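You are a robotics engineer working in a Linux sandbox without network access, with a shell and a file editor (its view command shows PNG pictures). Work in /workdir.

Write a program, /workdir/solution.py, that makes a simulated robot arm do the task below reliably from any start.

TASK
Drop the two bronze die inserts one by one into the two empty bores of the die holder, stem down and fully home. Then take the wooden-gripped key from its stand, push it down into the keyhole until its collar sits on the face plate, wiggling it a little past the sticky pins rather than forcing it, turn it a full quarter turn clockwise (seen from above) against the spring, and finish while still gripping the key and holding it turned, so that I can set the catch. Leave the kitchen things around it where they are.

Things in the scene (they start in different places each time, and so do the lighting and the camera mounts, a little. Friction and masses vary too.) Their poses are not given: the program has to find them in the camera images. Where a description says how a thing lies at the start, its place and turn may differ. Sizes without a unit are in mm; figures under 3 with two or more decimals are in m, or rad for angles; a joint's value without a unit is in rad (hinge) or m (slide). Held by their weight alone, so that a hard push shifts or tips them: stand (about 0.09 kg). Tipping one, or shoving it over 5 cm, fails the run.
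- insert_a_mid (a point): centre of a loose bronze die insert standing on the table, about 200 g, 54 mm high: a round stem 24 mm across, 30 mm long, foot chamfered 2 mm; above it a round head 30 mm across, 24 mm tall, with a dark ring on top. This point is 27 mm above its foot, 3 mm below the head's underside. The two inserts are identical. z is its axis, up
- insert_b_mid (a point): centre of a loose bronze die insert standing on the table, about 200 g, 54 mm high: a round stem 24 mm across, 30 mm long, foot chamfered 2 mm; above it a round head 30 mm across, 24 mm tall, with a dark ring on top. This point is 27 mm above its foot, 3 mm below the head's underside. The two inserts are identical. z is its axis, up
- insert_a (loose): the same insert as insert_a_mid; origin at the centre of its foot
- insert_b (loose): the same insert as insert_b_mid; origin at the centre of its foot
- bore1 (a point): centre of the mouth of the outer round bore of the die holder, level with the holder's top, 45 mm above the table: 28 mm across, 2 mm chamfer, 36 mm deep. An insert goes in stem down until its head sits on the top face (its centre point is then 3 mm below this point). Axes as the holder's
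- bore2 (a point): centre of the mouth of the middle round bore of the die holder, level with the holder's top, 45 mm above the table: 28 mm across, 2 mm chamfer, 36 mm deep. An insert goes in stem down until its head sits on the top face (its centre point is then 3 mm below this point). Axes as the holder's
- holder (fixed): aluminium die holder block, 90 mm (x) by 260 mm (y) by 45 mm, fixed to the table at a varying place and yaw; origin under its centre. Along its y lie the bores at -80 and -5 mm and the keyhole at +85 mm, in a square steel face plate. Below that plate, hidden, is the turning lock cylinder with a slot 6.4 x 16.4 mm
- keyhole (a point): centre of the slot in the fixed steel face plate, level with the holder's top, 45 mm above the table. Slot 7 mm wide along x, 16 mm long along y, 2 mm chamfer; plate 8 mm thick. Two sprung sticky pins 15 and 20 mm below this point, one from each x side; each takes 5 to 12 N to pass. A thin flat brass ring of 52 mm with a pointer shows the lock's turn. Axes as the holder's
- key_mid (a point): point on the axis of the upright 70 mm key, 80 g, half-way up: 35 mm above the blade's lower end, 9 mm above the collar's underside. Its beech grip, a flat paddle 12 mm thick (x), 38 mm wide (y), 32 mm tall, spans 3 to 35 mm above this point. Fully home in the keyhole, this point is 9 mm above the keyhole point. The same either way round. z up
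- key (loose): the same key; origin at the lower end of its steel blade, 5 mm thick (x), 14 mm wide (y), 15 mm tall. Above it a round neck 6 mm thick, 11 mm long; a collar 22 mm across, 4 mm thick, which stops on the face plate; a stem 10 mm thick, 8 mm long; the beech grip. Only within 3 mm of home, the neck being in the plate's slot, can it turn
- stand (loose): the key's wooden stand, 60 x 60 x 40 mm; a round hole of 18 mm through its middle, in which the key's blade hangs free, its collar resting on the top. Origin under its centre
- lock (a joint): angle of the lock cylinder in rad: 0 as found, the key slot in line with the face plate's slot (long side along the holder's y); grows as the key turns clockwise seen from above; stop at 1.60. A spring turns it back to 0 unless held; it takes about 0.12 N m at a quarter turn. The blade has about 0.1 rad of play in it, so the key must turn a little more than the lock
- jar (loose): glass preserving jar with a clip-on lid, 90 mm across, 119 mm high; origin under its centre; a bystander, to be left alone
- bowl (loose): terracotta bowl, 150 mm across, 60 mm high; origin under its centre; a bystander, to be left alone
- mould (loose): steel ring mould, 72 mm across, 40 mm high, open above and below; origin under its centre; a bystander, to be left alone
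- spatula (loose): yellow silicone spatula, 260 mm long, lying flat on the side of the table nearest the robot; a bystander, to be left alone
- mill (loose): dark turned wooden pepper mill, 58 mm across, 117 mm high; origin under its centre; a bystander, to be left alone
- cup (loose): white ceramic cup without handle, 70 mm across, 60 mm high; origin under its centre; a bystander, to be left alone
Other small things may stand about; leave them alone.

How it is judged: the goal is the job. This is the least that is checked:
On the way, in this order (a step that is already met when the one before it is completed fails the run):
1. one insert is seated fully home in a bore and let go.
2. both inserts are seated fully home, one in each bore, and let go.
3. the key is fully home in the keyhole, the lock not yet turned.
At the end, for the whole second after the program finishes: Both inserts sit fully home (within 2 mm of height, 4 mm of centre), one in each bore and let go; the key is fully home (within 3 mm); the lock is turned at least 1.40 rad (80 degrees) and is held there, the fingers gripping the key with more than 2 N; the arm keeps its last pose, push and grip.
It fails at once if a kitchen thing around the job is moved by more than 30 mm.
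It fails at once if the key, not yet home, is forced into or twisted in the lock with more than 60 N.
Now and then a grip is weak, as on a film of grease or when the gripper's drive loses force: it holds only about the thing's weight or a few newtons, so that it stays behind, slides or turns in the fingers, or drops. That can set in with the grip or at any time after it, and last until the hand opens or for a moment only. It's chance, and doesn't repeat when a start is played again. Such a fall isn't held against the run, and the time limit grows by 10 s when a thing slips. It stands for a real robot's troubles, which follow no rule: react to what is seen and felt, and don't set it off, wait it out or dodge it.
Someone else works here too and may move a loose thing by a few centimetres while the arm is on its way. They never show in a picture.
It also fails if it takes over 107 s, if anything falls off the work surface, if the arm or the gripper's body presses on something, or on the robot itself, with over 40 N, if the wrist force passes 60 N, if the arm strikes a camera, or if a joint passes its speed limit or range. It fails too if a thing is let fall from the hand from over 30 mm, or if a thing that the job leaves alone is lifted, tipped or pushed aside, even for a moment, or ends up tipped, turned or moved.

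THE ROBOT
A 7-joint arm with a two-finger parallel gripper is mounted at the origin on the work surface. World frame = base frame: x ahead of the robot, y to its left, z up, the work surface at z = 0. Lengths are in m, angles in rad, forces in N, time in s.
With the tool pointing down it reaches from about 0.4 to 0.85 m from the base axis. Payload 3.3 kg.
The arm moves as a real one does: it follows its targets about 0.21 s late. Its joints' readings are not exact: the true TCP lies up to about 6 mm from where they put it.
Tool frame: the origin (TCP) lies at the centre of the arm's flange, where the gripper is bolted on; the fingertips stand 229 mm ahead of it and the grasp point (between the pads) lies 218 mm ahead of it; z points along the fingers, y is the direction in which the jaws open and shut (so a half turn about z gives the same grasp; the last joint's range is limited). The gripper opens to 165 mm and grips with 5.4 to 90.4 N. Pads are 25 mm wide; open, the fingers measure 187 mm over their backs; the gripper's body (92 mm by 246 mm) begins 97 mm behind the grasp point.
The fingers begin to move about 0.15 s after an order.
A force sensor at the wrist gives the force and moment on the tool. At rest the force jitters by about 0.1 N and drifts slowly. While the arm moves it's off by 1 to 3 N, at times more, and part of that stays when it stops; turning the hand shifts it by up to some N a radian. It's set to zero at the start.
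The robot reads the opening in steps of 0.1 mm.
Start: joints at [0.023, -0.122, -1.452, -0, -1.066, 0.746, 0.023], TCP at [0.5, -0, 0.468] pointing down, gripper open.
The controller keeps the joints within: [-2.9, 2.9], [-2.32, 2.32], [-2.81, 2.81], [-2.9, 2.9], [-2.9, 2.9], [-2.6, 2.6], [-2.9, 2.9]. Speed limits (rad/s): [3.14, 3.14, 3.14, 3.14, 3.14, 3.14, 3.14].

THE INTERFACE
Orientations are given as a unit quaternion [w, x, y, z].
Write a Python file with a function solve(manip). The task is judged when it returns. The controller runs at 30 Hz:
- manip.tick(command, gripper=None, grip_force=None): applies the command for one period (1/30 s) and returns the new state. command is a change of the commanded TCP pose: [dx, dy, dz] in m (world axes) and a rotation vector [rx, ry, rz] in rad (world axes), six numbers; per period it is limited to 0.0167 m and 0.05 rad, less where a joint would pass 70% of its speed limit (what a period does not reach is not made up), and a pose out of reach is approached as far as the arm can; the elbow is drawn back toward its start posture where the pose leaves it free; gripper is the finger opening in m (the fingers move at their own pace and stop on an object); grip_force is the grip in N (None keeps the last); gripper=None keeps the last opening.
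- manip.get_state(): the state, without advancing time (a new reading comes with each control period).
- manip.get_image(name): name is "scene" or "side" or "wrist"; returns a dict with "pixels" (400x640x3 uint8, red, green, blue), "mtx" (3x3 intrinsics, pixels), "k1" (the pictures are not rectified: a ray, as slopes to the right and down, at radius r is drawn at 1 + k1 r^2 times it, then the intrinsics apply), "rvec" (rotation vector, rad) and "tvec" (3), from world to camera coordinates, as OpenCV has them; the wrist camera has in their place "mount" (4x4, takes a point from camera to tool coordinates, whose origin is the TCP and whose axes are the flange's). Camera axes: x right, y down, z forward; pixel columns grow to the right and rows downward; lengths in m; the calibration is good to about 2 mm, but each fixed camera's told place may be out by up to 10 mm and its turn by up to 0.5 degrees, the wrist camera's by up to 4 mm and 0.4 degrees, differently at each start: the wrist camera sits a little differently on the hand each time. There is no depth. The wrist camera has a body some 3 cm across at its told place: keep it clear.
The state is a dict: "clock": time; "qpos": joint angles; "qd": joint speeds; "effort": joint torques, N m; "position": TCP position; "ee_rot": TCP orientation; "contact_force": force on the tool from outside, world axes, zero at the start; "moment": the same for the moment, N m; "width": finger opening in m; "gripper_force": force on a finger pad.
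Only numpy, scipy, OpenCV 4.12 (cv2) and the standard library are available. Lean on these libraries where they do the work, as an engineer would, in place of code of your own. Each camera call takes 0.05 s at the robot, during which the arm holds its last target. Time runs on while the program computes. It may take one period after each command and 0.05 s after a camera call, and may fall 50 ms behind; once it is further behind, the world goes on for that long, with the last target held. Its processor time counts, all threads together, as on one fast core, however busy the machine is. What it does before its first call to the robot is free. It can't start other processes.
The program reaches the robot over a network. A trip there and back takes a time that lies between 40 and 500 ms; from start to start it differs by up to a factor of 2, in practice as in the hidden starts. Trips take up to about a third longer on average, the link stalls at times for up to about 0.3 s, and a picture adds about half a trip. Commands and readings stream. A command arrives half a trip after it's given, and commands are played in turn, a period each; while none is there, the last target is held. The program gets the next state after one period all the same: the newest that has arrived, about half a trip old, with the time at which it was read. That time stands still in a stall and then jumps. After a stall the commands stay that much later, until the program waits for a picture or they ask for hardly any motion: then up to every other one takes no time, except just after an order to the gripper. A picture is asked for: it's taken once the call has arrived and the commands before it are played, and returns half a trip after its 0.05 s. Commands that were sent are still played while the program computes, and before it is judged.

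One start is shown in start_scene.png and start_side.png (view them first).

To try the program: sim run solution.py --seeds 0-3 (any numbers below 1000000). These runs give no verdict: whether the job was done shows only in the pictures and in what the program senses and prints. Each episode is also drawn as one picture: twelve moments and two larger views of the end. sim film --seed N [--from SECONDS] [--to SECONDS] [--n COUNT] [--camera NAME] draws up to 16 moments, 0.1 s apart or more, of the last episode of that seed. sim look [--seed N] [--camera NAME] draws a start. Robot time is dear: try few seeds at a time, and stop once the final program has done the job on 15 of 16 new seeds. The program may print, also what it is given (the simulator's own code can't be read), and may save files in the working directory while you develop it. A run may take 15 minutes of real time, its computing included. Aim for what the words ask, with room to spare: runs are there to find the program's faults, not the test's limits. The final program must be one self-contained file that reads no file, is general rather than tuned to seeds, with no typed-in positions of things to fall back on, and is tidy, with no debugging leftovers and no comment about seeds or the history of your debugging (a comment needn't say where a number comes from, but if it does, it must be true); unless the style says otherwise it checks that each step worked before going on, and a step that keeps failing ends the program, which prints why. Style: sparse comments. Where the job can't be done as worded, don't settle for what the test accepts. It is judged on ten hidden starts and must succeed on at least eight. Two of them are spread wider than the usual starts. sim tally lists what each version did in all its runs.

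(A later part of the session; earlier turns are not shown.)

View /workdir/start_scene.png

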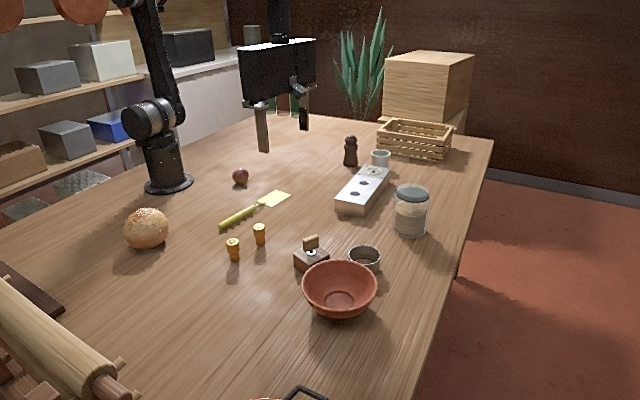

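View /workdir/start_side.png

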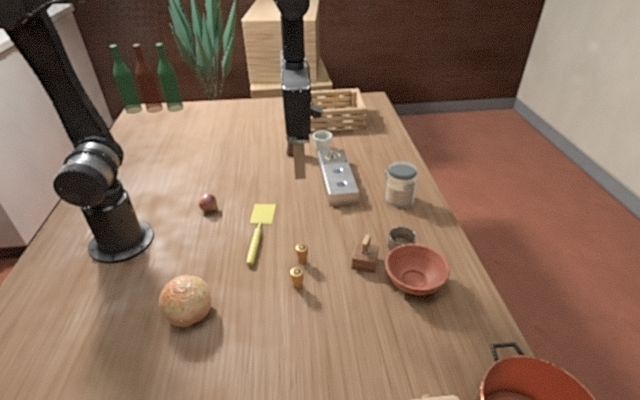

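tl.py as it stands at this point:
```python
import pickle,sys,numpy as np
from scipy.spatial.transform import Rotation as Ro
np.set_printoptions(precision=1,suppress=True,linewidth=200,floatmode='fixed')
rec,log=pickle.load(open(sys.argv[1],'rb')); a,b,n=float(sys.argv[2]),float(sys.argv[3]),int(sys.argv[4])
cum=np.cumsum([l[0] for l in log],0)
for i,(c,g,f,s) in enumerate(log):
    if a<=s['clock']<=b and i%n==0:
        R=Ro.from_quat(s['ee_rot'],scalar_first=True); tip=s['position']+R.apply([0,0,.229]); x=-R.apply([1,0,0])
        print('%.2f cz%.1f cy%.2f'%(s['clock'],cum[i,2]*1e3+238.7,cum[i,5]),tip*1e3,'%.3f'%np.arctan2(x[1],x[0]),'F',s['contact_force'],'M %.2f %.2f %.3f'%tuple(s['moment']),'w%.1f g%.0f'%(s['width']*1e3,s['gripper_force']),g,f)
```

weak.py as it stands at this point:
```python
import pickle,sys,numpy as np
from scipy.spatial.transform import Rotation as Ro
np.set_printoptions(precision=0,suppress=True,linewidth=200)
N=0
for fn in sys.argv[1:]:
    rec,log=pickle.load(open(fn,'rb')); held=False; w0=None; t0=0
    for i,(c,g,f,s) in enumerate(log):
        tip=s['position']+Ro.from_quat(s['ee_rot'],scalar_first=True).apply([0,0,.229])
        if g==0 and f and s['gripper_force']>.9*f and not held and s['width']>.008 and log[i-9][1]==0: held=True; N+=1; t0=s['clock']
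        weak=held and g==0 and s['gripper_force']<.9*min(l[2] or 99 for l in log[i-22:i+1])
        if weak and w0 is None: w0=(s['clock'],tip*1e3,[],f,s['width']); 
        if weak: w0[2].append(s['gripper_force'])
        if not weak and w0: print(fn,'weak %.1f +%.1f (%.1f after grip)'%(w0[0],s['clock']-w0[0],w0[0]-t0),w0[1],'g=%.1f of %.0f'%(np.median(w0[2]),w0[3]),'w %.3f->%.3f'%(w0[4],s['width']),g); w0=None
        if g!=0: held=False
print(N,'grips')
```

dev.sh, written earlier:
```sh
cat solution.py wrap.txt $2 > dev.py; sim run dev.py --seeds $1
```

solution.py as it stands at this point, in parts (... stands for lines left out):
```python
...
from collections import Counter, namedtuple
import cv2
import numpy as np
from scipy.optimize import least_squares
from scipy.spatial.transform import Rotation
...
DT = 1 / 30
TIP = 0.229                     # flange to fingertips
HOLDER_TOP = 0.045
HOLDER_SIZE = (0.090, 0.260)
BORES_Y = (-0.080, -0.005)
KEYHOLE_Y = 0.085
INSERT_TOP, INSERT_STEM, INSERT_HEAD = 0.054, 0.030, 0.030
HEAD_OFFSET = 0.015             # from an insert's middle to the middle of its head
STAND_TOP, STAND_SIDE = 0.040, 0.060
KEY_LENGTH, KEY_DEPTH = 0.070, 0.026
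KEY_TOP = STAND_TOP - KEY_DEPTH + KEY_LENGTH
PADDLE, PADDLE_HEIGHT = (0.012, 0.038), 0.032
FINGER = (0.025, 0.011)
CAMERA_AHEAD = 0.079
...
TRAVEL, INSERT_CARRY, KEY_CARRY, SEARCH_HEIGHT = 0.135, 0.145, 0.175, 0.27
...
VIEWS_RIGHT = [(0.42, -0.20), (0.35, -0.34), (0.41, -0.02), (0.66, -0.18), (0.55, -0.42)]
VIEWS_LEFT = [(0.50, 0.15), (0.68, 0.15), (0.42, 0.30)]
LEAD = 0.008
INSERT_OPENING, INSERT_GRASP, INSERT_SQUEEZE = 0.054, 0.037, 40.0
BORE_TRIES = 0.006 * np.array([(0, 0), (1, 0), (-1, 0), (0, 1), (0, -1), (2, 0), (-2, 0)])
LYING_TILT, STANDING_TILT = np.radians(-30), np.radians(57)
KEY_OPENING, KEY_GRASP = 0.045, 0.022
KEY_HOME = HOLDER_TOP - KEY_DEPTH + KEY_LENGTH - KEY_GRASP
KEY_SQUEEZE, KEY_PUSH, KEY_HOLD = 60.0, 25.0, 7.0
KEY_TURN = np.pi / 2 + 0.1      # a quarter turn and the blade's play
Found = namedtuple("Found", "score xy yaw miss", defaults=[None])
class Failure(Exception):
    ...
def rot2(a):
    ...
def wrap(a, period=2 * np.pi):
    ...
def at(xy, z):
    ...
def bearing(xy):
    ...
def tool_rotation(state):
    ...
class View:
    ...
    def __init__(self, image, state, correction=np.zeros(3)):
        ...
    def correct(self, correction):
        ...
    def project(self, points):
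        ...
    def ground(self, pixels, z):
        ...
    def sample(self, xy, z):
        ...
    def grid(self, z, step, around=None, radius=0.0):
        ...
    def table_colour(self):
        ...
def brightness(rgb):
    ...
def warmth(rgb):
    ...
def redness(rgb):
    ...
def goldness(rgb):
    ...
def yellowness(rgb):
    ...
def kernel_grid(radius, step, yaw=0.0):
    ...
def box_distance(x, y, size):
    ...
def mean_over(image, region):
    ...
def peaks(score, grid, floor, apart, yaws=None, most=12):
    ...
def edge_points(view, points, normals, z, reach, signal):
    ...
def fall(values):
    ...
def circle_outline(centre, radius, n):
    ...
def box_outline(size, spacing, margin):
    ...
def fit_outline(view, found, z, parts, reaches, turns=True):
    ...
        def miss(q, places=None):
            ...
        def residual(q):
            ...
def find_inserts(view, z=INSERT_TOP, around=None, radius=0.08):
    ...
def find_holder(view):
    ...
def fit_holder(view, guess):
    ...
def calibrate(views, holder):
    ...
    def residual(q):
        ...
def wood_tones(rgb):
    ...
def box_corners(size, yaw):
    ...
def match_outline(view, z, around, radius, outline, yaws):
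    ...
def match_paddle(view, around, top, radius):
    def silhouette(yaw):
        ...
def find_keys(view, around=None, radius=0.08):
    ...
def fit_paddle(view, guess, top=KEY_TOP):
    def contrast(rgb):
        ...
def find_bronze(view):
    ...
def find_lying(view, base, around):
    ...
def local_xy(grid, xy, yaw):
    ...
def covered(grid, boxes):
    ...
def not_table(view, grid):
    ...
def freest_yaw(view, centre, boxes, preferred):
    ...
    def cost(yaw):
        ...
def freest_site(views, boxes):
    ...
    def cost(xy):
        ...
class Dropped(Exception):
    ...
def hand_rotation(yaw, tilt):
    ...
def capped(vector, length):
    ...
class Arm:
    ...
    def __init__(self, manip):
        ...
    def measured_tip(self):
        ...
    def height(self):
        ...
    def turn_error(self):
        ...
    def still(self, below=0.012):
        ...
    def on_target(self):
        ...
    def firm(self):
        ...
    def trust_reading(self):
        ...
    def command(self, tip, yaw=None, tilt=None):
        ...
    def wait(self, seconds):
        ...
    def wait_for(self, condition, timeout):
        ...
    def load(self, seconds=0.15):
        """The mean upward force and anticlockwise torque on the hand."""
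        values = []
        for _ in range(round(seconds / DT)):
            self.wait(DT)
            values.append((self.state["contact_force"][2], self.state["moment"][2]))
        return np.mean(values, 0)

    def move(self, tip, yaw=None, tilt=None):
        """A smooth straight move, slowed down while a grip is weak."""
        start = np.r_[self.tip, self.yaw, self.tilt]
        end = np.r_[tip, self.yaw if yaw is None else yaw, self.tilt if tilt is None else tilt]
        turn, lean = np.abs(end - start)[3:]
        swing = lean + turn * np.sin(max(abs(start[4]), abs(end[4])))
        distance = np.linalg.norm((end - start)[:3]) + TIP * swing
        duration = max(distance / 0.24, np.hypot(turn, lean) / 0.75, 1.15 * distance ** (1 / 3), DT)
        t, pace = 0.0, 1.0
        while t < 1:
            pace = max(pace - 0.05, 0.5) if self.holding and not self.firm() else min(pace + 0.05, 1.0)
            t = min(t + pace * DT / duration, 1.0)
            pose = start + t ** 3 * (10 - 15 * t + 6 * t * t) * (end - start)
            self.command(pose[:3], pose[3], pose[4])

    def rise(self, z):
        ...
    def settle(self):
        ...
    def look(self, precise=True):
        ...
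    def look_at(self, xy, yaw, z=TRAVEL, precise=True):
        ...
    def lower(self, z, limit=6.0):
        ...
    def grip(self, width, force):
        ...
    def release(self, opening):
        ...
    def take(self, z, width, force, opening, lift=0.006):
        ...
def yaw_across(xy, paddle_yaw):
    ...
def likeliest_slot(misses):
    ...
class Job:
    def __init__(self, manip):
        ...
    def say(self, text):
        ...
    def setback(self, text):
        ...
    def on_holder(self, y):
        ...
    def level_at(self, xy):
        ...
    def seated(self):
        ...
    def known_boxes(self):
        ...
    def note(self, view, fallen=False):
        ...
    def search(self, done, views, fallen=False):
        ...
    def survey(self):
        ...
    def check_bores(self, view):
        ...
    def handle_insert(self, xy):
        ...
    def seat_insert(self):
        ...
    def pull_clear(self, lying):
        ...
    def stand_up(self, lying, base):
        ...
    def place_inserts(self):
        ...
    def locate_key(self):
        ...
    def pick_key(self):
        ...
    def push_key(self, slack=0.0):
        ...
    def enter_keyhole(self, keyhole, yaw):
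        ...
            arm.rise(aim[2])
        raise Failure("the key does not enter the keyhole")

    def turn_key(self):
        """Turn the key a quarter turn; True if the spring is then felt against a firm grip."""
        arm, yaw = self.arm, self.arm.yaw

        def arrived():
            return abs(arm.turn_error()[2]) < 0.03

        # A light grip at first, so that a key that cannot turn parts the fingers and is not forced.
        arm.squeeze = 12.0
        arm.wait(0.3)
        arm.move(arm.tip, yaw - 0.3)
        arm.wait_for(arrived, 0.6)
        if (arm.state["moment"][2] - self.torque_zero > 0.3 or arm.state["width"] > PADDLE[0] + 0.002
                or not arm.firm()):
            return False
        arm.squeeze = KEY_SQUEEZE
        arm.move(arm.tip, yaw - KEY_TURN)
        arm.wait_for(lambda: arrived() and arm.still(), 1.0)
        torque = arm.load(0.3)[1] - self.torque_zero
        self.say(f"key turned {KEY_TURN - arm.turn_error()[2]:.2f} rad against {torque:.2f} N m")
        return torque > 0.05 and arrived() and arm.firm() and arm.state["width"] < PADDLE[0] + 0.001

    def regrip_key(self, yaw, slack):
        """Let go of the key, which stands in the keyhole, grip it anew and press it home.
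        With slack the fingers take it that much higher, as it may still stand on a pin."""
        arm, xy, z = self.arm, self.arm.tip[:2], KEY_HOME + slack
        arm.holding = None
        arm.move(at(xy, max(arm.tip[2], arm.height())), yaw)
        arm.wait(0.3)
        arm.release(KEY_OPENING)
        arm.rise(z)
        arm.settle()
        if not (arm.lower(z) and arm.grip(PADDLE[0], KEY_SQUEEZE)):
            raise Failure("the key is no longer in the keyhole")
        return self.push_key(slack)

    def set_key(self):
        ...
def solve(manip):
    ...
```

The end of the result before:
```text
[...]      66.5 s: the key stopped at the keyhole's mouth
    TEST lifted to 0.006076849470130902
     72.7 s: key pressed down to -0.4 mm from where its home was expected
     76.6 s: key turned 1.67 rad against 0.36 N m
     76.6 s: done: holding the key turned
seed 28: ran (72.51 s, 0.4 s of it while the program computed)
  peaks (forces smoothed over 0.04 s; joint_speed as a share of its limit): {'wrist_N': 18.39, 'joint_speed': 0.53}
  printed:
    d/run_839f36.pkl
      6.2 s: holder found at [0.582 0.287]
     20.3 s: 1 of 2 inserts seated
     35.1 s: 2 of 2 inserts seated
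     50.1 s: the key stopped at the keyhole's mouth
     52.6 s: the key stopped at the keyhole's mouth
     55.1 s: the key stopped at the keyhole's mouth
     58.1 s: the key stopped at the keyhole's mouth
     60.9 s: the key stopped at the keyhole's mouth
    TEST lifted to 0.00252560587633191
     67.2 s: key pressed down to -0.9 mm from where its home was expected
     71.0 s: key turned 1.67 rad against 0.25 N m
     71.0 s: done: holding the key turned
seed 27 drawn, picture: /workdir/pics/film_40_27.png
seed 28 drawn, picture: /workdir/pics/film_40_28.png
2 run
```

```bash
cd /workdir; python3 tl.py d/run_a6bab5.pkl 70.5 77 5;  python3 tl.py d/run_839f36.pkl 65 71 8
```

View /workdir/pics/film_40_27.png

```text
70.58 cz66.7 cy1.48 [610.4 316.3  70.0] 1.482 F [0.1 2.1 1.0] M 0.15 -0.26 -0.001 w11.8 g60 0.0 60.0
70.75 cz65.2 cy1.48 [610.4 316.0  68.4] 1.503 F [0.3 1.7 0.9] M 0.12 -0.19 0.001 w11.8 g60 0.0 60.0
70.92 cz63.8 cy1.48 [610.4 315.8  67.0] 1.487 F [-0.2  1.9  1.5] M 0.09 -0.12 -0.006 w11.8 g60 0.0 60.0
71.09 cz63.1 cy1.48 [610.4 315.8  66.7] 1.480 F [0.1 0.4 7.8] M -0.34 -0.17 0.035 w11.8 g60 0.0 60.0
71.26 cz62.7 cy1.48 [610.4 315.8  66.7] 1.478 F [-0.3 -0.1 12.1] M -0.41 -0.03 0.064 w11.8 g60 0.0 60.0
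71.42 cz62.5 cy1.48 [610.4 315.8  66.6] 1.478 F [-1.1 -0.1 14.8] M -0.50 0.15 0.061 w11.8 g60 0.0 60.0
71.59 cz62.5 cy1.48 [610.4 315.8  66.6] 1.478 F [-1.6 -0.3 16.5] M -0.55 0.26 0.058 w11.8 g60 0.0 60.0
71.76 cz65.0 cy1.48 [610.4 315.8  66.6] 1.478 F [-1.8 -0.3 16.7] M -0.58 0.31 0.062 w11.8 g60 0.0 60.0
71.92 cz72.5 cy1.48 [610.4 315.8  66.6] 1.478 F [-1.7 -0.4 17.1] M -0.57 0.32 0.059 w11.8 g60 0.0 60.0
72.09 cz74.0 cy1.48 [610.4 315.8  66.7] 1.478 F [-0.4  0.0 13.2] M -0.42 -0.01 0.056 w11.8 g60 0.0 60.0
72.26 cz74.0 cy1.48 [610.3 315.8  66.9] 1.477 F [ 2.0  1.8 -3.3] M -0.01 -0.70 0.006 w11.8 g60 0.0 60.0
72.42 cz74.0 cy1.48 [610.1 315.9  69.1] 1.477 F [ 2.8  1.3 -2.4] M -0.05 -0.82 0.001 w11.8 g60 0.0 60.0
72.59 cz74.0 cy1.48 [610.1 316.2  71.7] 1.477 F [ 1.8  1.1 -2.2] M -0.09 -0.79 -0.006 w11.8 g60 0.0 60.0
72.76 cz74.0 cy1.48 [610.0 316.5  73.3] 1.477 F [ 1.9  1.1 -2.1] M -0.11 -0.73 0.003 w11.8 g60 0.0 12.0
72.92 cz74.0 cy1.48 [610.0 316.7  73.9] 1.477 F [ 1.8  0.9 -1.8] M -0.13 -0.69 0.004 w12.0 g12 0.0 12.0
73.09 cz74.0 cy1.47 [610.0 316.7  73.9] 1.477 F [ 2.0  1.0 -2.4] M -0.15 -0.74 0.001 w12.0 g12 0.0 12.0
73.24 cz74.0 cy1.28 [610.0 316.7  73.9] 1.477 F [ 2.0  0.7 -2.2] M -0.19 -0.74 0.004 w12.0 g12 0.0 12.0
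73.42 cz74.0 cy1.18 [610.1 316.6  74.0] 1.436 F [ 2.5  1.0 -2.2] M -0.21 -0.88 0.027 w12.0 g12 0.0 12.0
73.59 cz74.0 cy1.18 [610.6 316.2  74.1] 1.303 F [ 4.1  1.6 -3.7] M 0.02 -1.25 0.053 w12.0 g12 0.0 12.0
73.76 cz74.0 cy1.18 [610.6 316.2  74.1] 1.216 F [ 3.9  1.0 -3.6] M 0.02 -1.28 0.147 w12.0 g12 0.0 12.0
73.91 cz74.0 cy1.18 [610.6 316.2  74.1] 1.189 F [ 4.1  1.3 -3.4] M -0.01 -1.26 0.184 w12.0 g12 0.0 60.0
74.09 cz74.0 cy1.16 [610.7 316.2  74.1] 1.180 F [ 5.2  0.5 -4.4] M -0.09 -1.54 0.183 w11.8 g60 0.0 60.0
74.26 cz74.0 cy1.08 [610.7 316.1  74.1] 1.174 F [ 5.2  0.9 -4.6] M -0.07 -1.54 0.194 w11.8 g60 0.0 60.0
74.42 cz74.0 cy0.94 [610.7 316.1  74.1] 1.152 F [ 5.5  0.9 -4.2] M -0.11 -1.61 0.245 w11.8 g60 0.0 60.0
74.59 cz74.0 cy0.75 [610.8 316.1  74.1] 1.079 F [ 5.8 -0.2 -4.3] M -0.32 -1.80 0.405 w11.8 g60 0.0 60.0
74.76 cz74.0 cy0.52 [610.9 316.1  74.1] 0.952 F [ 7.0 -1.0 -5.6] M -0.51 -1.93 0.645 w11.8 g60 0.0 60.0
74.92 cz74.0 cy0.29 [611.1 316.1  74.1] 0.772 F [ 7.2 -1.4 -5.4] M -0.50 -1.96 0.857 w11.8 g60 0.0 60.0
75.09 cz74.0 cy0.09 [611.2 315.9  74.1] 0.558 F [ 7.1 -0.7 -5.9] M -0.47 -2.04 0.983 w11.8 g60 0.0 60.0
75.26 cz74.0 cy-0.07 [611.3 316.1  74.1] 0.339 F [ 6.0 -0.1 -7.6] M -0.13 -1.92 1.350 w11.9 g61 0.0 60.0
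75.42 cz74.0 cy-0.16 [611.4 315.1  74.0] 0.132 F [ 6.5 -5.0 -8.5] M -1.40 -1.77 0.721 w11.8 g60 0.0 60.0
75.59 cz74.0 cy-0.19 [611.4 314.6  74.0] -0.025 F [ 6.2 -6.3 -7.5] M -1.61 -1.81 0.627 w11.8 g60 0.0 60.0
75.75 cz74.0 cy-0.19 [608.4 315.5  74.2] -0.131 F [ 0.5 -1.6 -0.9] M -0.60 -0.31 -0.284 w11.8 g60 0.0 60.0
75.92 cz74.0 cy-0.19 [608.5 316.4  74.1] -0.171 F [ 1.4 -1.7 -1.7] M -0.58 -0.40 0.348 w11.8 g60 0.0 60.0
76.09 cz74.0 cy-0.19 [608.4 315.3  74.1] -0.187 F [ 1.2 -3.7 -2.8] M -0.85 -0.44 0.351 w11.8 g60 0.0 60.0
76.26 cz74.0 cy-0.19 [608.3 314.9  74.1] -0.192 F [ 2.0 -5.3 -3.5] M -1.30 -0.70 0.349 w11.8 g60 0.0 60.0
76.42 cz74.0 cy-0.19 [608.3 314.7  74.1] -0.193 F [ 2.1 -5.6 -3.8] M -1.36 -0.73 0.353 w11.8 g60 0.0 60.0
65.11 cz66.6 cy1.26 [604.7 371.2  69.8] 1.325 F [ 1.9 -0.7  3.8] M -0.35 -0.55 -0.000 w11.8 g60 0.0 60.0
65.37 cz64.2 cy1.31 [604.8 371.3  67.6] 1.277 F [ 2.5 -0.4  3.2] M -0.28 -0.67 0.004 w11.8 g60 0.0 60.0
65.64 cz62.5 cy1.30 [604.8 371.2  66.2] 1.288 F [ 1.6 -0.8  9.7] M -0.35 -0.42 -0.076 w11.8 g60 0.0 60.0
65.91 cz62.1 cy1.30 [604.8 371.2  66.2] 1.297 F [ 0.9 -0.9 14.0] M -0.42 -0.22 -0.099 w11.8 g60 0.0 60.0
66.18 cz64.3 cy1.30 [604.8 371.2  66.1] 1.297 F [ 1.0 -0.9 15.6] M -0.40 -0.21 -0.092 w11.8 g60 0.0 60.0
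66.44 cz73.9 cy1.30 [604.8 371.2  66.1] 1.297 F [ 0.8 -1.0 15.7] M -0.40 -0.22 -0.091 w11.8 g60 0.0 60.0
66.71 cz74.0 cy1.30 [604.7 371.2  66.4] 1.297 F [ 5.2  0.9 -5.3] M 0.04 -1.38 0.002 w11.8 g60 0.0 60.0
66.97 cz74.0 cy1.30 [604.3 370.2  69.0] 1.299 F [ 4.9  0.6 -4.9] M -0.04 -1.46 -0.007 w11.8 g60 0.0 60.0
67.24 cz74.0 cy1.30 [604.2 370.1  69.5] 1.299 F [ 5.7 -0.4 -5.5] M -0.23 -1.62 0.007 w11.8 g60 0.0 12.0
67.51 cz74.0 cy1.30 [603.9 370.1  69.9] 1.303 F [ 5.0 -0.4 -5.2] M -0.17 -1.46 0.010 w12.0 g12 0.0 12.0
67.78 cz74.0 cy1.03 [603.9 370.1  69.9] 1.300 F [ 4.7 -0.2 -5.3] M -0.17 -1.45 0.015 w12.0 g12 0.0 12.0
68.04 cz74.0 cy1.00 [603.9 370.0  70.0] 1.142 F [ 5.7 -2.4 -4.5] M -0.52 -1.55 0.064 w12.1 g12 0.0 12.0
68.31 cz74.0 cy1.00 [603.9 370.0  70.0] 1.023 F [ 5.5 -1.6 -5.1] M -0.51 -1.61 0.071 w12.1 g12 0.0 60.0
68.57 cz74.0 cy0.97 [604.2 369.8  70.0] 1.006 F [ 7.2 -1.0 -6.5] M -0.37 -2.14 0.060 w11.8 g60 0.0 60.0
68.83 cz74.0 cy0.82 [604.2 369.8  70.0] 0.990 F [ 7.8 -1.1 -6.6] M -0.39 -2.15 0.065 w11.8 g60 0.0 60.0
69.12 cz74.0 cy0.51 [604.3 369.7  70.0] 0.878 F [ 8.6 -2.1 -8.1] M -0.45 -2.35 0.110 w11.8 g60 0.0 60.0
69.37 cz74.0 cy0.14 [604.4 369.6  70.0] 0.644 F [  8.4  -2.7 -10.0] M -0.46 -2.47 0.158 w11.8 g60 0.0 60.0
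69.64 cz74.0 cy-0.17 [604.6 369.5  69.9] 0.290 F [  9.5  -2.5 -12.0] M -0.47 -2.56 0.203 w11.8 g60 0.0 60.0
69.91 cz74.0 cy-0.34 [604.7 369.4  69.9] -0.044 F [  9.2  -2.6 -11.9] M -0.49 -2.62 0.226 w11.8 g60 0.0 60.0
70.17 cz74.0 cy-0.37 [604.8 369.4  69.9] -0.268 F [  9.3  -1.8 -12.9] M -0.50 -2.64 0.233 w11.8 g60 0.0 60.0
70.44 cz74.0 cy-0.37 [604.8 369.3  69.9] -0.351 F [  9.3  -2.1 -12.5] M -0.51 -2.65 0.236 w11.8 g60 0.0 60.0
70.72 cz74.0 cy-0.37 [604.8 369.3  69.9] -0.365 F [  8.9  -2.4 -12.6] M -0.47 -2.64 0.235 w11.8 g60 0.0 60.0
70.97 cz74.0 cy-0.37 [604.8 369.3  69.9] -0.366 F [  9.0  -2.3 -12.7] M -0.48 -2.65 0.243 w11.8 g60 0.0 60.0
```

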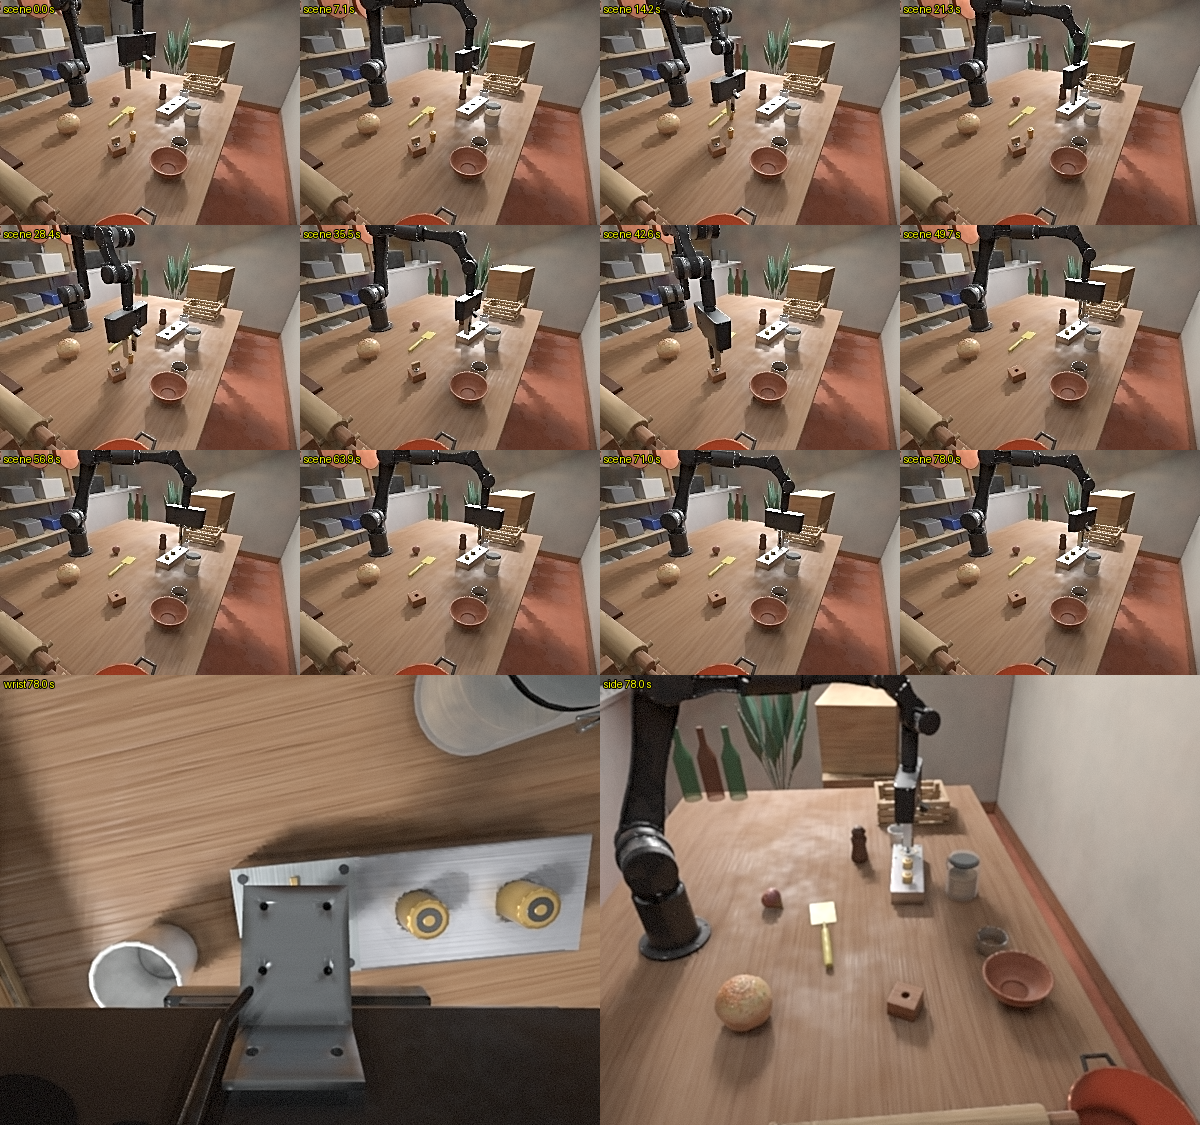

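```bash
cd /workdir; python3 - <<'E'
s=open('solution.py').read()
def rep(a,b):
    global s
    assert s.count(a)==1,(a,s.count(a)); s=s.replace(a,b)
rep('''    def move(self, tip, yaw=None, tilt=None):
        """A smooth straight move, slowed down while a grip is weak."""''','''    def move(self, tip, yaw=None, tilt=None, unless=lambda: False):
        """A smooth straight move, slowed down while a grip is weak, broken off if unless()."""''')
rep("        while t < 1:","        while t < 1 and not unless():")
a=s.index("        def arrived"); b=s.index("    def regrip_key")
s=s[:a]+'''        def arrived():
            return abs(arm.turn_error()[2]) < 0.03

        def resists(limit):
            return arm.state["moment"][2] - self.torque_zero > limit or arm.state["width"] > PADDLE[0] + 0.001

        # A light grip at first, so that a key that cannot turn parts the fingers and is not forced.
        arm.squeeze = 12.0
        arm.wait(0.3)
        arm.move(arm.tip, yaw - 0.55, unless=lambda: resists(0.25))
        arm.wait_for(lambda: arrived() or resists(0.25), 0.6)
        if resists(0.25) or not arm.firm() or arm.yaw > yaw - 0.5:
            return False
        arm.squeeze = KEY_SQUEEZE
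        arm.move(arm.tip, yaw - KEY_TURN, unless=lambda: resists(0.45))
        arm.wait_for(lambda: arrived() and arm.still(), 1.0)
        torque = arm.load(0.3)[1] - self.torque_zero
        turned = yaw - arm.yaw - arm.turn_error()[2]
        self.say(f"key turned {turned:.2f} rad against {torque:.2f} N m")
        return (turned > KEY_TURN - 0.05 and torque > 0.05 and arm.firm()
                and arm.state["width"] < PADDLE[0] + 0.001)

'''+s[b:]
open('solution.py','w').write(s)
E
sed -i '/_ek/d' ex4.txt; sed -i 's/a.wait(.7)/a.wait(1.)/' ex4.txt; sh dev.sh 29-30 ex4.txt
```

```text
seed 29: ran (60.78 s, 0.32 s of it while the program computed)
  peaks (forces smoothed over 0.04 s; joint_speed as a share of its limit): {'wrist_N': 28.66, 'joint_speed': 0.55}
  printed:
    d/run_d818fd.pkl
      7.8 s: holder found at [0.457 0.035]
     20.0 s: 1 of 2 inserts seated
     32.7 s: 2 of 2 inserts seated
    TEST lifted to 0.006947486116520019
     49.1 s: key pressed down to -0.8 mm from where its home was expected
     50.1 s: the key is not home or not firmly held; gripping it anew
     55.5 s: key pressed down to 4.8 mm from where its home was expected
     59.3 s: key turned 1.67 rad against 0.21 N m
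     59.3 s: done: holding the key turned
seed 30: ran (72.52 s, 0.26 s of it while the program computed)
  peaks (forces smoothed over 0.04 s; joint_speed as a share of its limit): {'wrist_N': 27.35, 'joint_speed': 0.44}
  printed:
    d/run_a0920f.pkl
      8.2 s: holder found at [0.613 0.235]
     23.5 s: 1 of 2 inserts seated
     40.7 s: 2 of 2 inserts seated
    TEST lifted to 0.00033071025746242433
     59.4 s: key pressed down to -0.4 mm from where its home was expected
     60.5 s: the key is not home or not firmly held; gripping it anew
     67.1 s: key pressed down to 4.6 mm from where its home was expected
     71.0 s: key turned 1.67 rad against 0.21 N m
     71.0 s: done: holding the key turned
seed 29 drawn, picture: /workdir/pics/film_42_29.png
seed 30 drawn, picture: /workdir/pics/film_42_30.png
2 run
```

```bash
cd /workdir; python3 tl.py d/run_d818fd.pkl 49.3 52 4; echo; python3 tl.py d/run_a0920f.pkl 54 62 7; python3 weak.py d/run_d818fd.pkl d/run_a0920f.pkl; python3 - <<'E'
import pickle,glob,numpy as np
from scipy.spatial.transform import Rotation as Ro
# torque at 0.55 rad and the peak of the last turn, relative to the free-air value
for f in glob.glob('d/run_*.pkl'):
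    rec,log=pickle.load(open(f,'rb'))
    R=Ro.from_quat([l[3]['ee_rot'] for l in log],scalar_first=True); x=-R.apply([1,0,0]); y=np.arctan2(x[:,1],x[:,0]); z=np.array([l[3]['position'][2] for l in log])-.229; M=np.array([l[3]['moment'][2] for l in log])
    if z[-1]>.075 or log[-1][3]['gripper_force']<50 or log[-1][3]['width']>.013: continue
    i=np.where(z>.096)[0][-1]; k=np.arange(len(y))>len(y)-130; t=y[i]-y
    print('%.2f/%.2f'%(M[k&(t>.2)&(t<.56)].max()-M[i-5:i].mean(),M[k].max()-M[i-5:i].mean()),end=' ')
E
```

```text
49.33 cz74.0 cy1.45 [467.5 119.8  74.1] 1.448 F [-1.8 -0.1 -0.6] M -0.10 -0.32 -0.044 w12.0 g12 0.0 12.0
49.46 cz74.0 cy1.44 [467.5 119.8  74.1] 1.448 F [-1.8  0.0 -0.5] M -0.12 -0.32 -0.046 w12.0 g12 0.0 12.0
49.58 cz74.0 cy1.38 [467.5 119.8  74.1] 1.448 F [-1.9  0.0 -0.4] M -0.12 -0.32 -0.045 w12.0 g12 0.0 12.0
49.73 cz74.0 cy1.22 [467.5 119.8  74.1] 1.443 F [-1.7  0.3 -0.5] M -0.13 -0.32 -0.041 w12.0 g12 0.0 12.0
49.86 cz74.0 cy1.04 [467.6 119.8  74.1] 1.402 F [-1.7 -0.3 -1.1] M -0.29 -0.46 -0.028 w12.0 g12 0.0 12.0
49.99 cz74.0 cy0.92 [467.9 119.6  74.1] 1.297 F [-0.1 -0.7 -2.1] M -0.41 -0.75 0.005 w12.0 g12 0.0 12.0
50.12 cz74.0 cy0.90 [468.1 119.5  74.1] 1.151 F [ 0.4 -0.8 -2.3] M -0.41 -0.75 0.220 w12.0 g12 0.0 12.0
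50.26 cz74.0 cy0.92 [468.1 119.6  74.1] 1.021 F [ 1.0  0.3 -1.5] M -0.01 -0.64 0.333 w12.6 g12 0.0 12.0
50.39 cz74.0 cy1.04 [468.1 119.6  74.1] 0.947 F [ 0.2  0.7 -2.0] M 0.02 -0.65 0.349 w13.4 g13 0.0 12.0
50.52 cz74.1 cy1.22 [468.1 119.6  74.1] 0.933 F [ 0.4  0.6 -1.5] M -0.00 -0.65 0.326 w13.4 g13 0.0 12.0
50.66 cz74.1 cy1.38 [468.0 119.6  74.1] 0.993 F [-0.3  0.6 -2.0] M -0.03 -0.53 0.155 w13.0 g12 0.0 12.0
50.79 cz74.1 cy1.44 [468.0 119.5  74.1] 1.121 F [-0.7 -1.0 -1.7] M -0.42 -0.57 0.024 w12.0 g12 0.0 12.0
50.92 cz74.1 cy1.45 [468.0 119.7  74.1] 1.267 F [-0.3  1.8 -0.5] M 0.09 -0.44 -0.026 w12.0 g12 0.0 12.0
51.06 cz74.1 cy1.45 [467.8 119.8  74.1] 1.371 F [-2.5 -0.0 -1.2] M 0.02 -0.13 -0.040 w12.0 g12 0.0 12.0
51.19 cz74.1 cy1.45 [467.7 119.7  74.1] 1.419 F [-2.3  0.1 -0.5] M 0.01 -0.09 -0.047 w12.0 g12 0.0 12.0
51.31 cz74.1 cy1.45 [467.7 119.8  74.1] 1.436 F [-2.6  0.3 -0.7] M -0.01 -0.09 -0.043 w12.0 g12 0.045 12.0
51.46 cz74.1 cy1.45 [467.7 119.8  74.1] 1.444 F [-2.6  0.8 -0.4] M -0.02 -0.10 -0.047 w12.0 g12 0.045 12.0
51.59 cz74.1 cy1.45 [467.6 119.9  74.1] 1.447 F [-2.7  0.4 -0.1] M -0.01 -0.03 -0.040 w28.3 g0 0.045 12.0
51.73 cz72.1 cy1.45 [467.6 119.9  74.1] 1.447 F [-2.7  0.6 -0.1] M -0.02 -0.02 -0.052 w44.0 g0 0.045 12.0
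51.85 cz72.0 cy1.45 [467.6 119.9  74.2] 1.448 F [-2.8  0.5  0.1] M -0.02 -0.02 -0.045 w44.9 g0 0.045 12.0
51.99 cz72.0 cy1.45 [467.6 119.9  74.1] 1.448 F [-2.8  0.5  0.1] M -0.02 -0.02 -0.046 w45.0 g0 0.045 12.0

54.02 cz93.1 cy1.64 [607.6 319.5  97.9] 1.640 F [-0.5 -0.8 -0.6] M 0.00 -0.00 -0.030 w11.8 g60 0.0 60.0
54.26 cz90.0 cy1.64 [607.2 319.3  94.7] 1.640 F [ 0.0 -1.0 -0.9] M 0.01 0.00 -0.040 w11.8 g60 0.0 60.0
54.49 cz87.6 cy1.64 [607.4 319.4  92.4] 1.640 F [ 0.1 -0.7  1.5] M -0.00 0.02 -0.032 w11.8 g60 0.0 60.0
54.72 cz85.0 cy1.64 [607.6 318.5  89.2] 1.639 F [-0.5 -0.3 -1.1] M 0.01 -0.00 -0.013 w11.8 g60 0.0 60.0
54.96 cz82.3 cy1.64 [608.4 318.2  86.9] 1.639 F [-0.1 -0.9 -0.7] M -0.01 -0.01 -0.029 w11.8 g60 0.0 60.0
55.19 cz79.6 cy1.64 [607.2 318.9  84.0] 1.639 F [ 0.0 -1.1 -0.5] M -0.13 -0.04 -0.031 w11.8 g60 0.0 60.0
55.42 cz77.3 cy1.64 [607.3 319.0  81.9] 1.638 F [ 0.5 -3.1  1.5] M -0.53 -0.27 -0.033 w11.8 g60 0.0 60.0
55.65 cz75.8 cy1.64 [607.4 319.0  79.1] 1.643 F [ 1.1 -2.6  0.8] M -0.55 -0.26 -0.031 w11.8 g60 0.0 60.0
55.83 cz74.2 cy1.60 [607.4 319.0  77.7] 1.642 F [ 0.5 -3.0  2.4] M -0.59 -0.12 -0.039 w11.8 g60 0.0 60.0
56.12 cz72.6 cy1.65 [607.4 319.0  75.8] 1.636 F [-0.2 -3.3  5.1] M -0.69 0.11 -0.026 w11.8 g60 0.0 60.0
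56.36 cz71.3 cy1.68 [607.7 319.0  74.7] 1.617 F [-0.5 -3.0  5.3] M -0.65 0.06 -0.031 w11.8 g60 0.0 60.0
56.59 cz69.5 cy1.61 [607.8 319.1  72.6] 1.656 F [ 0.8 -3.4  3.5] M -0.63 -0.20 -0.040 w11.8 g60 0.0 60.0
56.82 cz67.7 cy1.61 [607.8 319.2  71.1] 1.667 F [ 0.8 -4.3  3.5] M -0.92 -0.24 0.008 w11.8 g60 0.0 60.0
57.06 cz66.0 cy1.68 [607.7 319.4  69.3] 1.618 F [ 0.6 -4.7  4.2] M -1.12 -0.34 -0.022 w11.8 g60 0.0 60.0
57.29 cz64.2 cy1.65 [607.7 319.4  67.5] 1.626 F [ 1.7 -5.0  4.5] M -1.22 -0.57 -0.035 w11.8 g60 0.0 60.0
57.52 cz63.1 cy1.64 [607.7 319.4  66.7] 1.665 F [ 1.5 -6.0  7.8] M -1.43 -0.40 -0.054 w11.8 g60 0.0 60.0
57.76 cz62.6 cy1.64 [607.7 319.4  66.7] 1.652 F [ 0.2 -6.7 12.7] M -1.60 -0.04 0.025 w11.8 g60 0.0 60.0
57.99 cz62.5 cy1.64 [607.7 319.4  66.6] 1.646 F [-1.0 -7.2 17.2] M -1.72 0.24 0.072 w11.8 g60 0.0 60.0
58.23 cz66.2 cy1.64 [607.7 319.4  66.6] 1.645 F [-1.2 -7.3 18.6] M -1.77 0.35 0.084 w11.8 g60 0.0 60.0
58.46 cz74.0 cy1.64 [607.7 319.4  66.6] 1.645 F [-1.2 -7.4 18.7] M -1.77 0.35 0.079 w11.8 g60 0.0 60.0
58.68 cz74.0 cy1.64 [607.6 319.4  66.8] 1.644 F [ 2.8 -5.6 -1.7] M -1.33 -0.71 -0.019 w11.8 g60 0.0 60.0
58.92 cz74.0 cy1.64 [607.5 319.4  67.1] 1.643 F [ 3.8 -5.0 -6.6] M -1.18 -1.08 -0.027 w11.8 g60 0.0 60.0
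59.16 cz74.0 cy1.64 [607.5 319.4  67.3] 1.640 F [ 3.9 -4.6 -6.4] M -1.16 -1.11 -0.023 w11.8 g60 0.0 60.0
59.39 cz74.0 cy1.64 [607.5 319.4  67.3] 1.640 F [ 3.8 -4.8 -7.1] M -1.16 -1.12 -0.023 w11.8 g60 0.0 60.0
59.62 cz74.0 cy1.64 [607.5 319.6  67.4] 1.640 F [ 3.9 -3.3 -4.3] M -0.80 -1.04 -0.023 w12.0 g12 0.0 12.0
59.86 cz74.0 cy1.62 [607.4 320.1  69.9] 1.640 F [ 3.4 -3.3 -4.2] M -0.62 -1.06 -0.023 w12.0 g12 0.0 12.0
60.09 cz74.0 cy1.37 [607.3 320.0  72.2] 1.640 F [ 4.0 -3.6 -5.1] M -0.76 -1.18 -0.024 w12.0 g12 0.0 12.0
60.33 cz74.0 cy1.12 [607.4 320.0  73.4] 1.532 F [ 5.2 -3.4 -5.8] M -0.85 -1.25 0.047 w12.0 g12 0.0 12.0
60.55 cz74.0 cy1.09 [607.5 320.0  73.5] 1.292 F [ 3.6 -1.9 -6.1] M -0.47 -1.11 0.258 w12.3 g12 0.0 12.0
60.79 cz74.0 cy1.23 [607.3 320.4  73.5] 1.134 F [ 2.9 -1.8 -5.1] M -0.21 -0.97 0.342 w13.2 g13 0.0 12.0
61.02 cz74.0 cy1.54 [607.2 320.4  73.5] 1.138 F [ 3.0 -1.2 -6.6] M -0.24 -0.98 0.262 w13.0 g12 0.0 12.0
61.26 cz74.0 cy1.64 [607.0 319.9  73.6] 1.341 F [ 4.1 -2.2 -5.9] M -0.51 -0.99 0.018 w12.2 g12 0.0 12.0
61.49 cz74.0 cy1.64 [607.0 319.8  74.4] 1.559 F [ 2.3 -3.0 -2.5] M -0.48 -0.68 -0.027 w12.1 g12 0.0 12.0
61.73 cz74.0 cy1.64 [607.0 319.8  74.7] 1.624 F [ 2.6 -2.6 -1.4] M -0.44 -0.69 -0.036 w12.1 g12 0.045 12.0
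61.96 cz74.0 cy1.64 [606.4 320.4  74.7] 1.637 F [ 0.9 -3.7  0.2] M -0.24 -0.13 -0.023 w14.0 g0 0.045 12.0
8 grips
0.14/0.22 0.10/0.15 0.13/0.18 0.13/0.18 0.12/0.18 0.14/0.22 0.11/0.13 0.12/0.21 0.14/0.25 0.14/0.19 0.16/0.23 0.16/0.24 0.12/0.17 0.12/0.18 0.14/0.22 0.16/0.24 0.12/0.20 0.13/0.20 0.12/0.13 0.12/0.15 0.17/0.25 0.15/0.25 0.14/0.20 0.14/0.22 0.15/0.21 0.15/0.15 0.13/0.21 0.13/0.18 0.73/1.36
```

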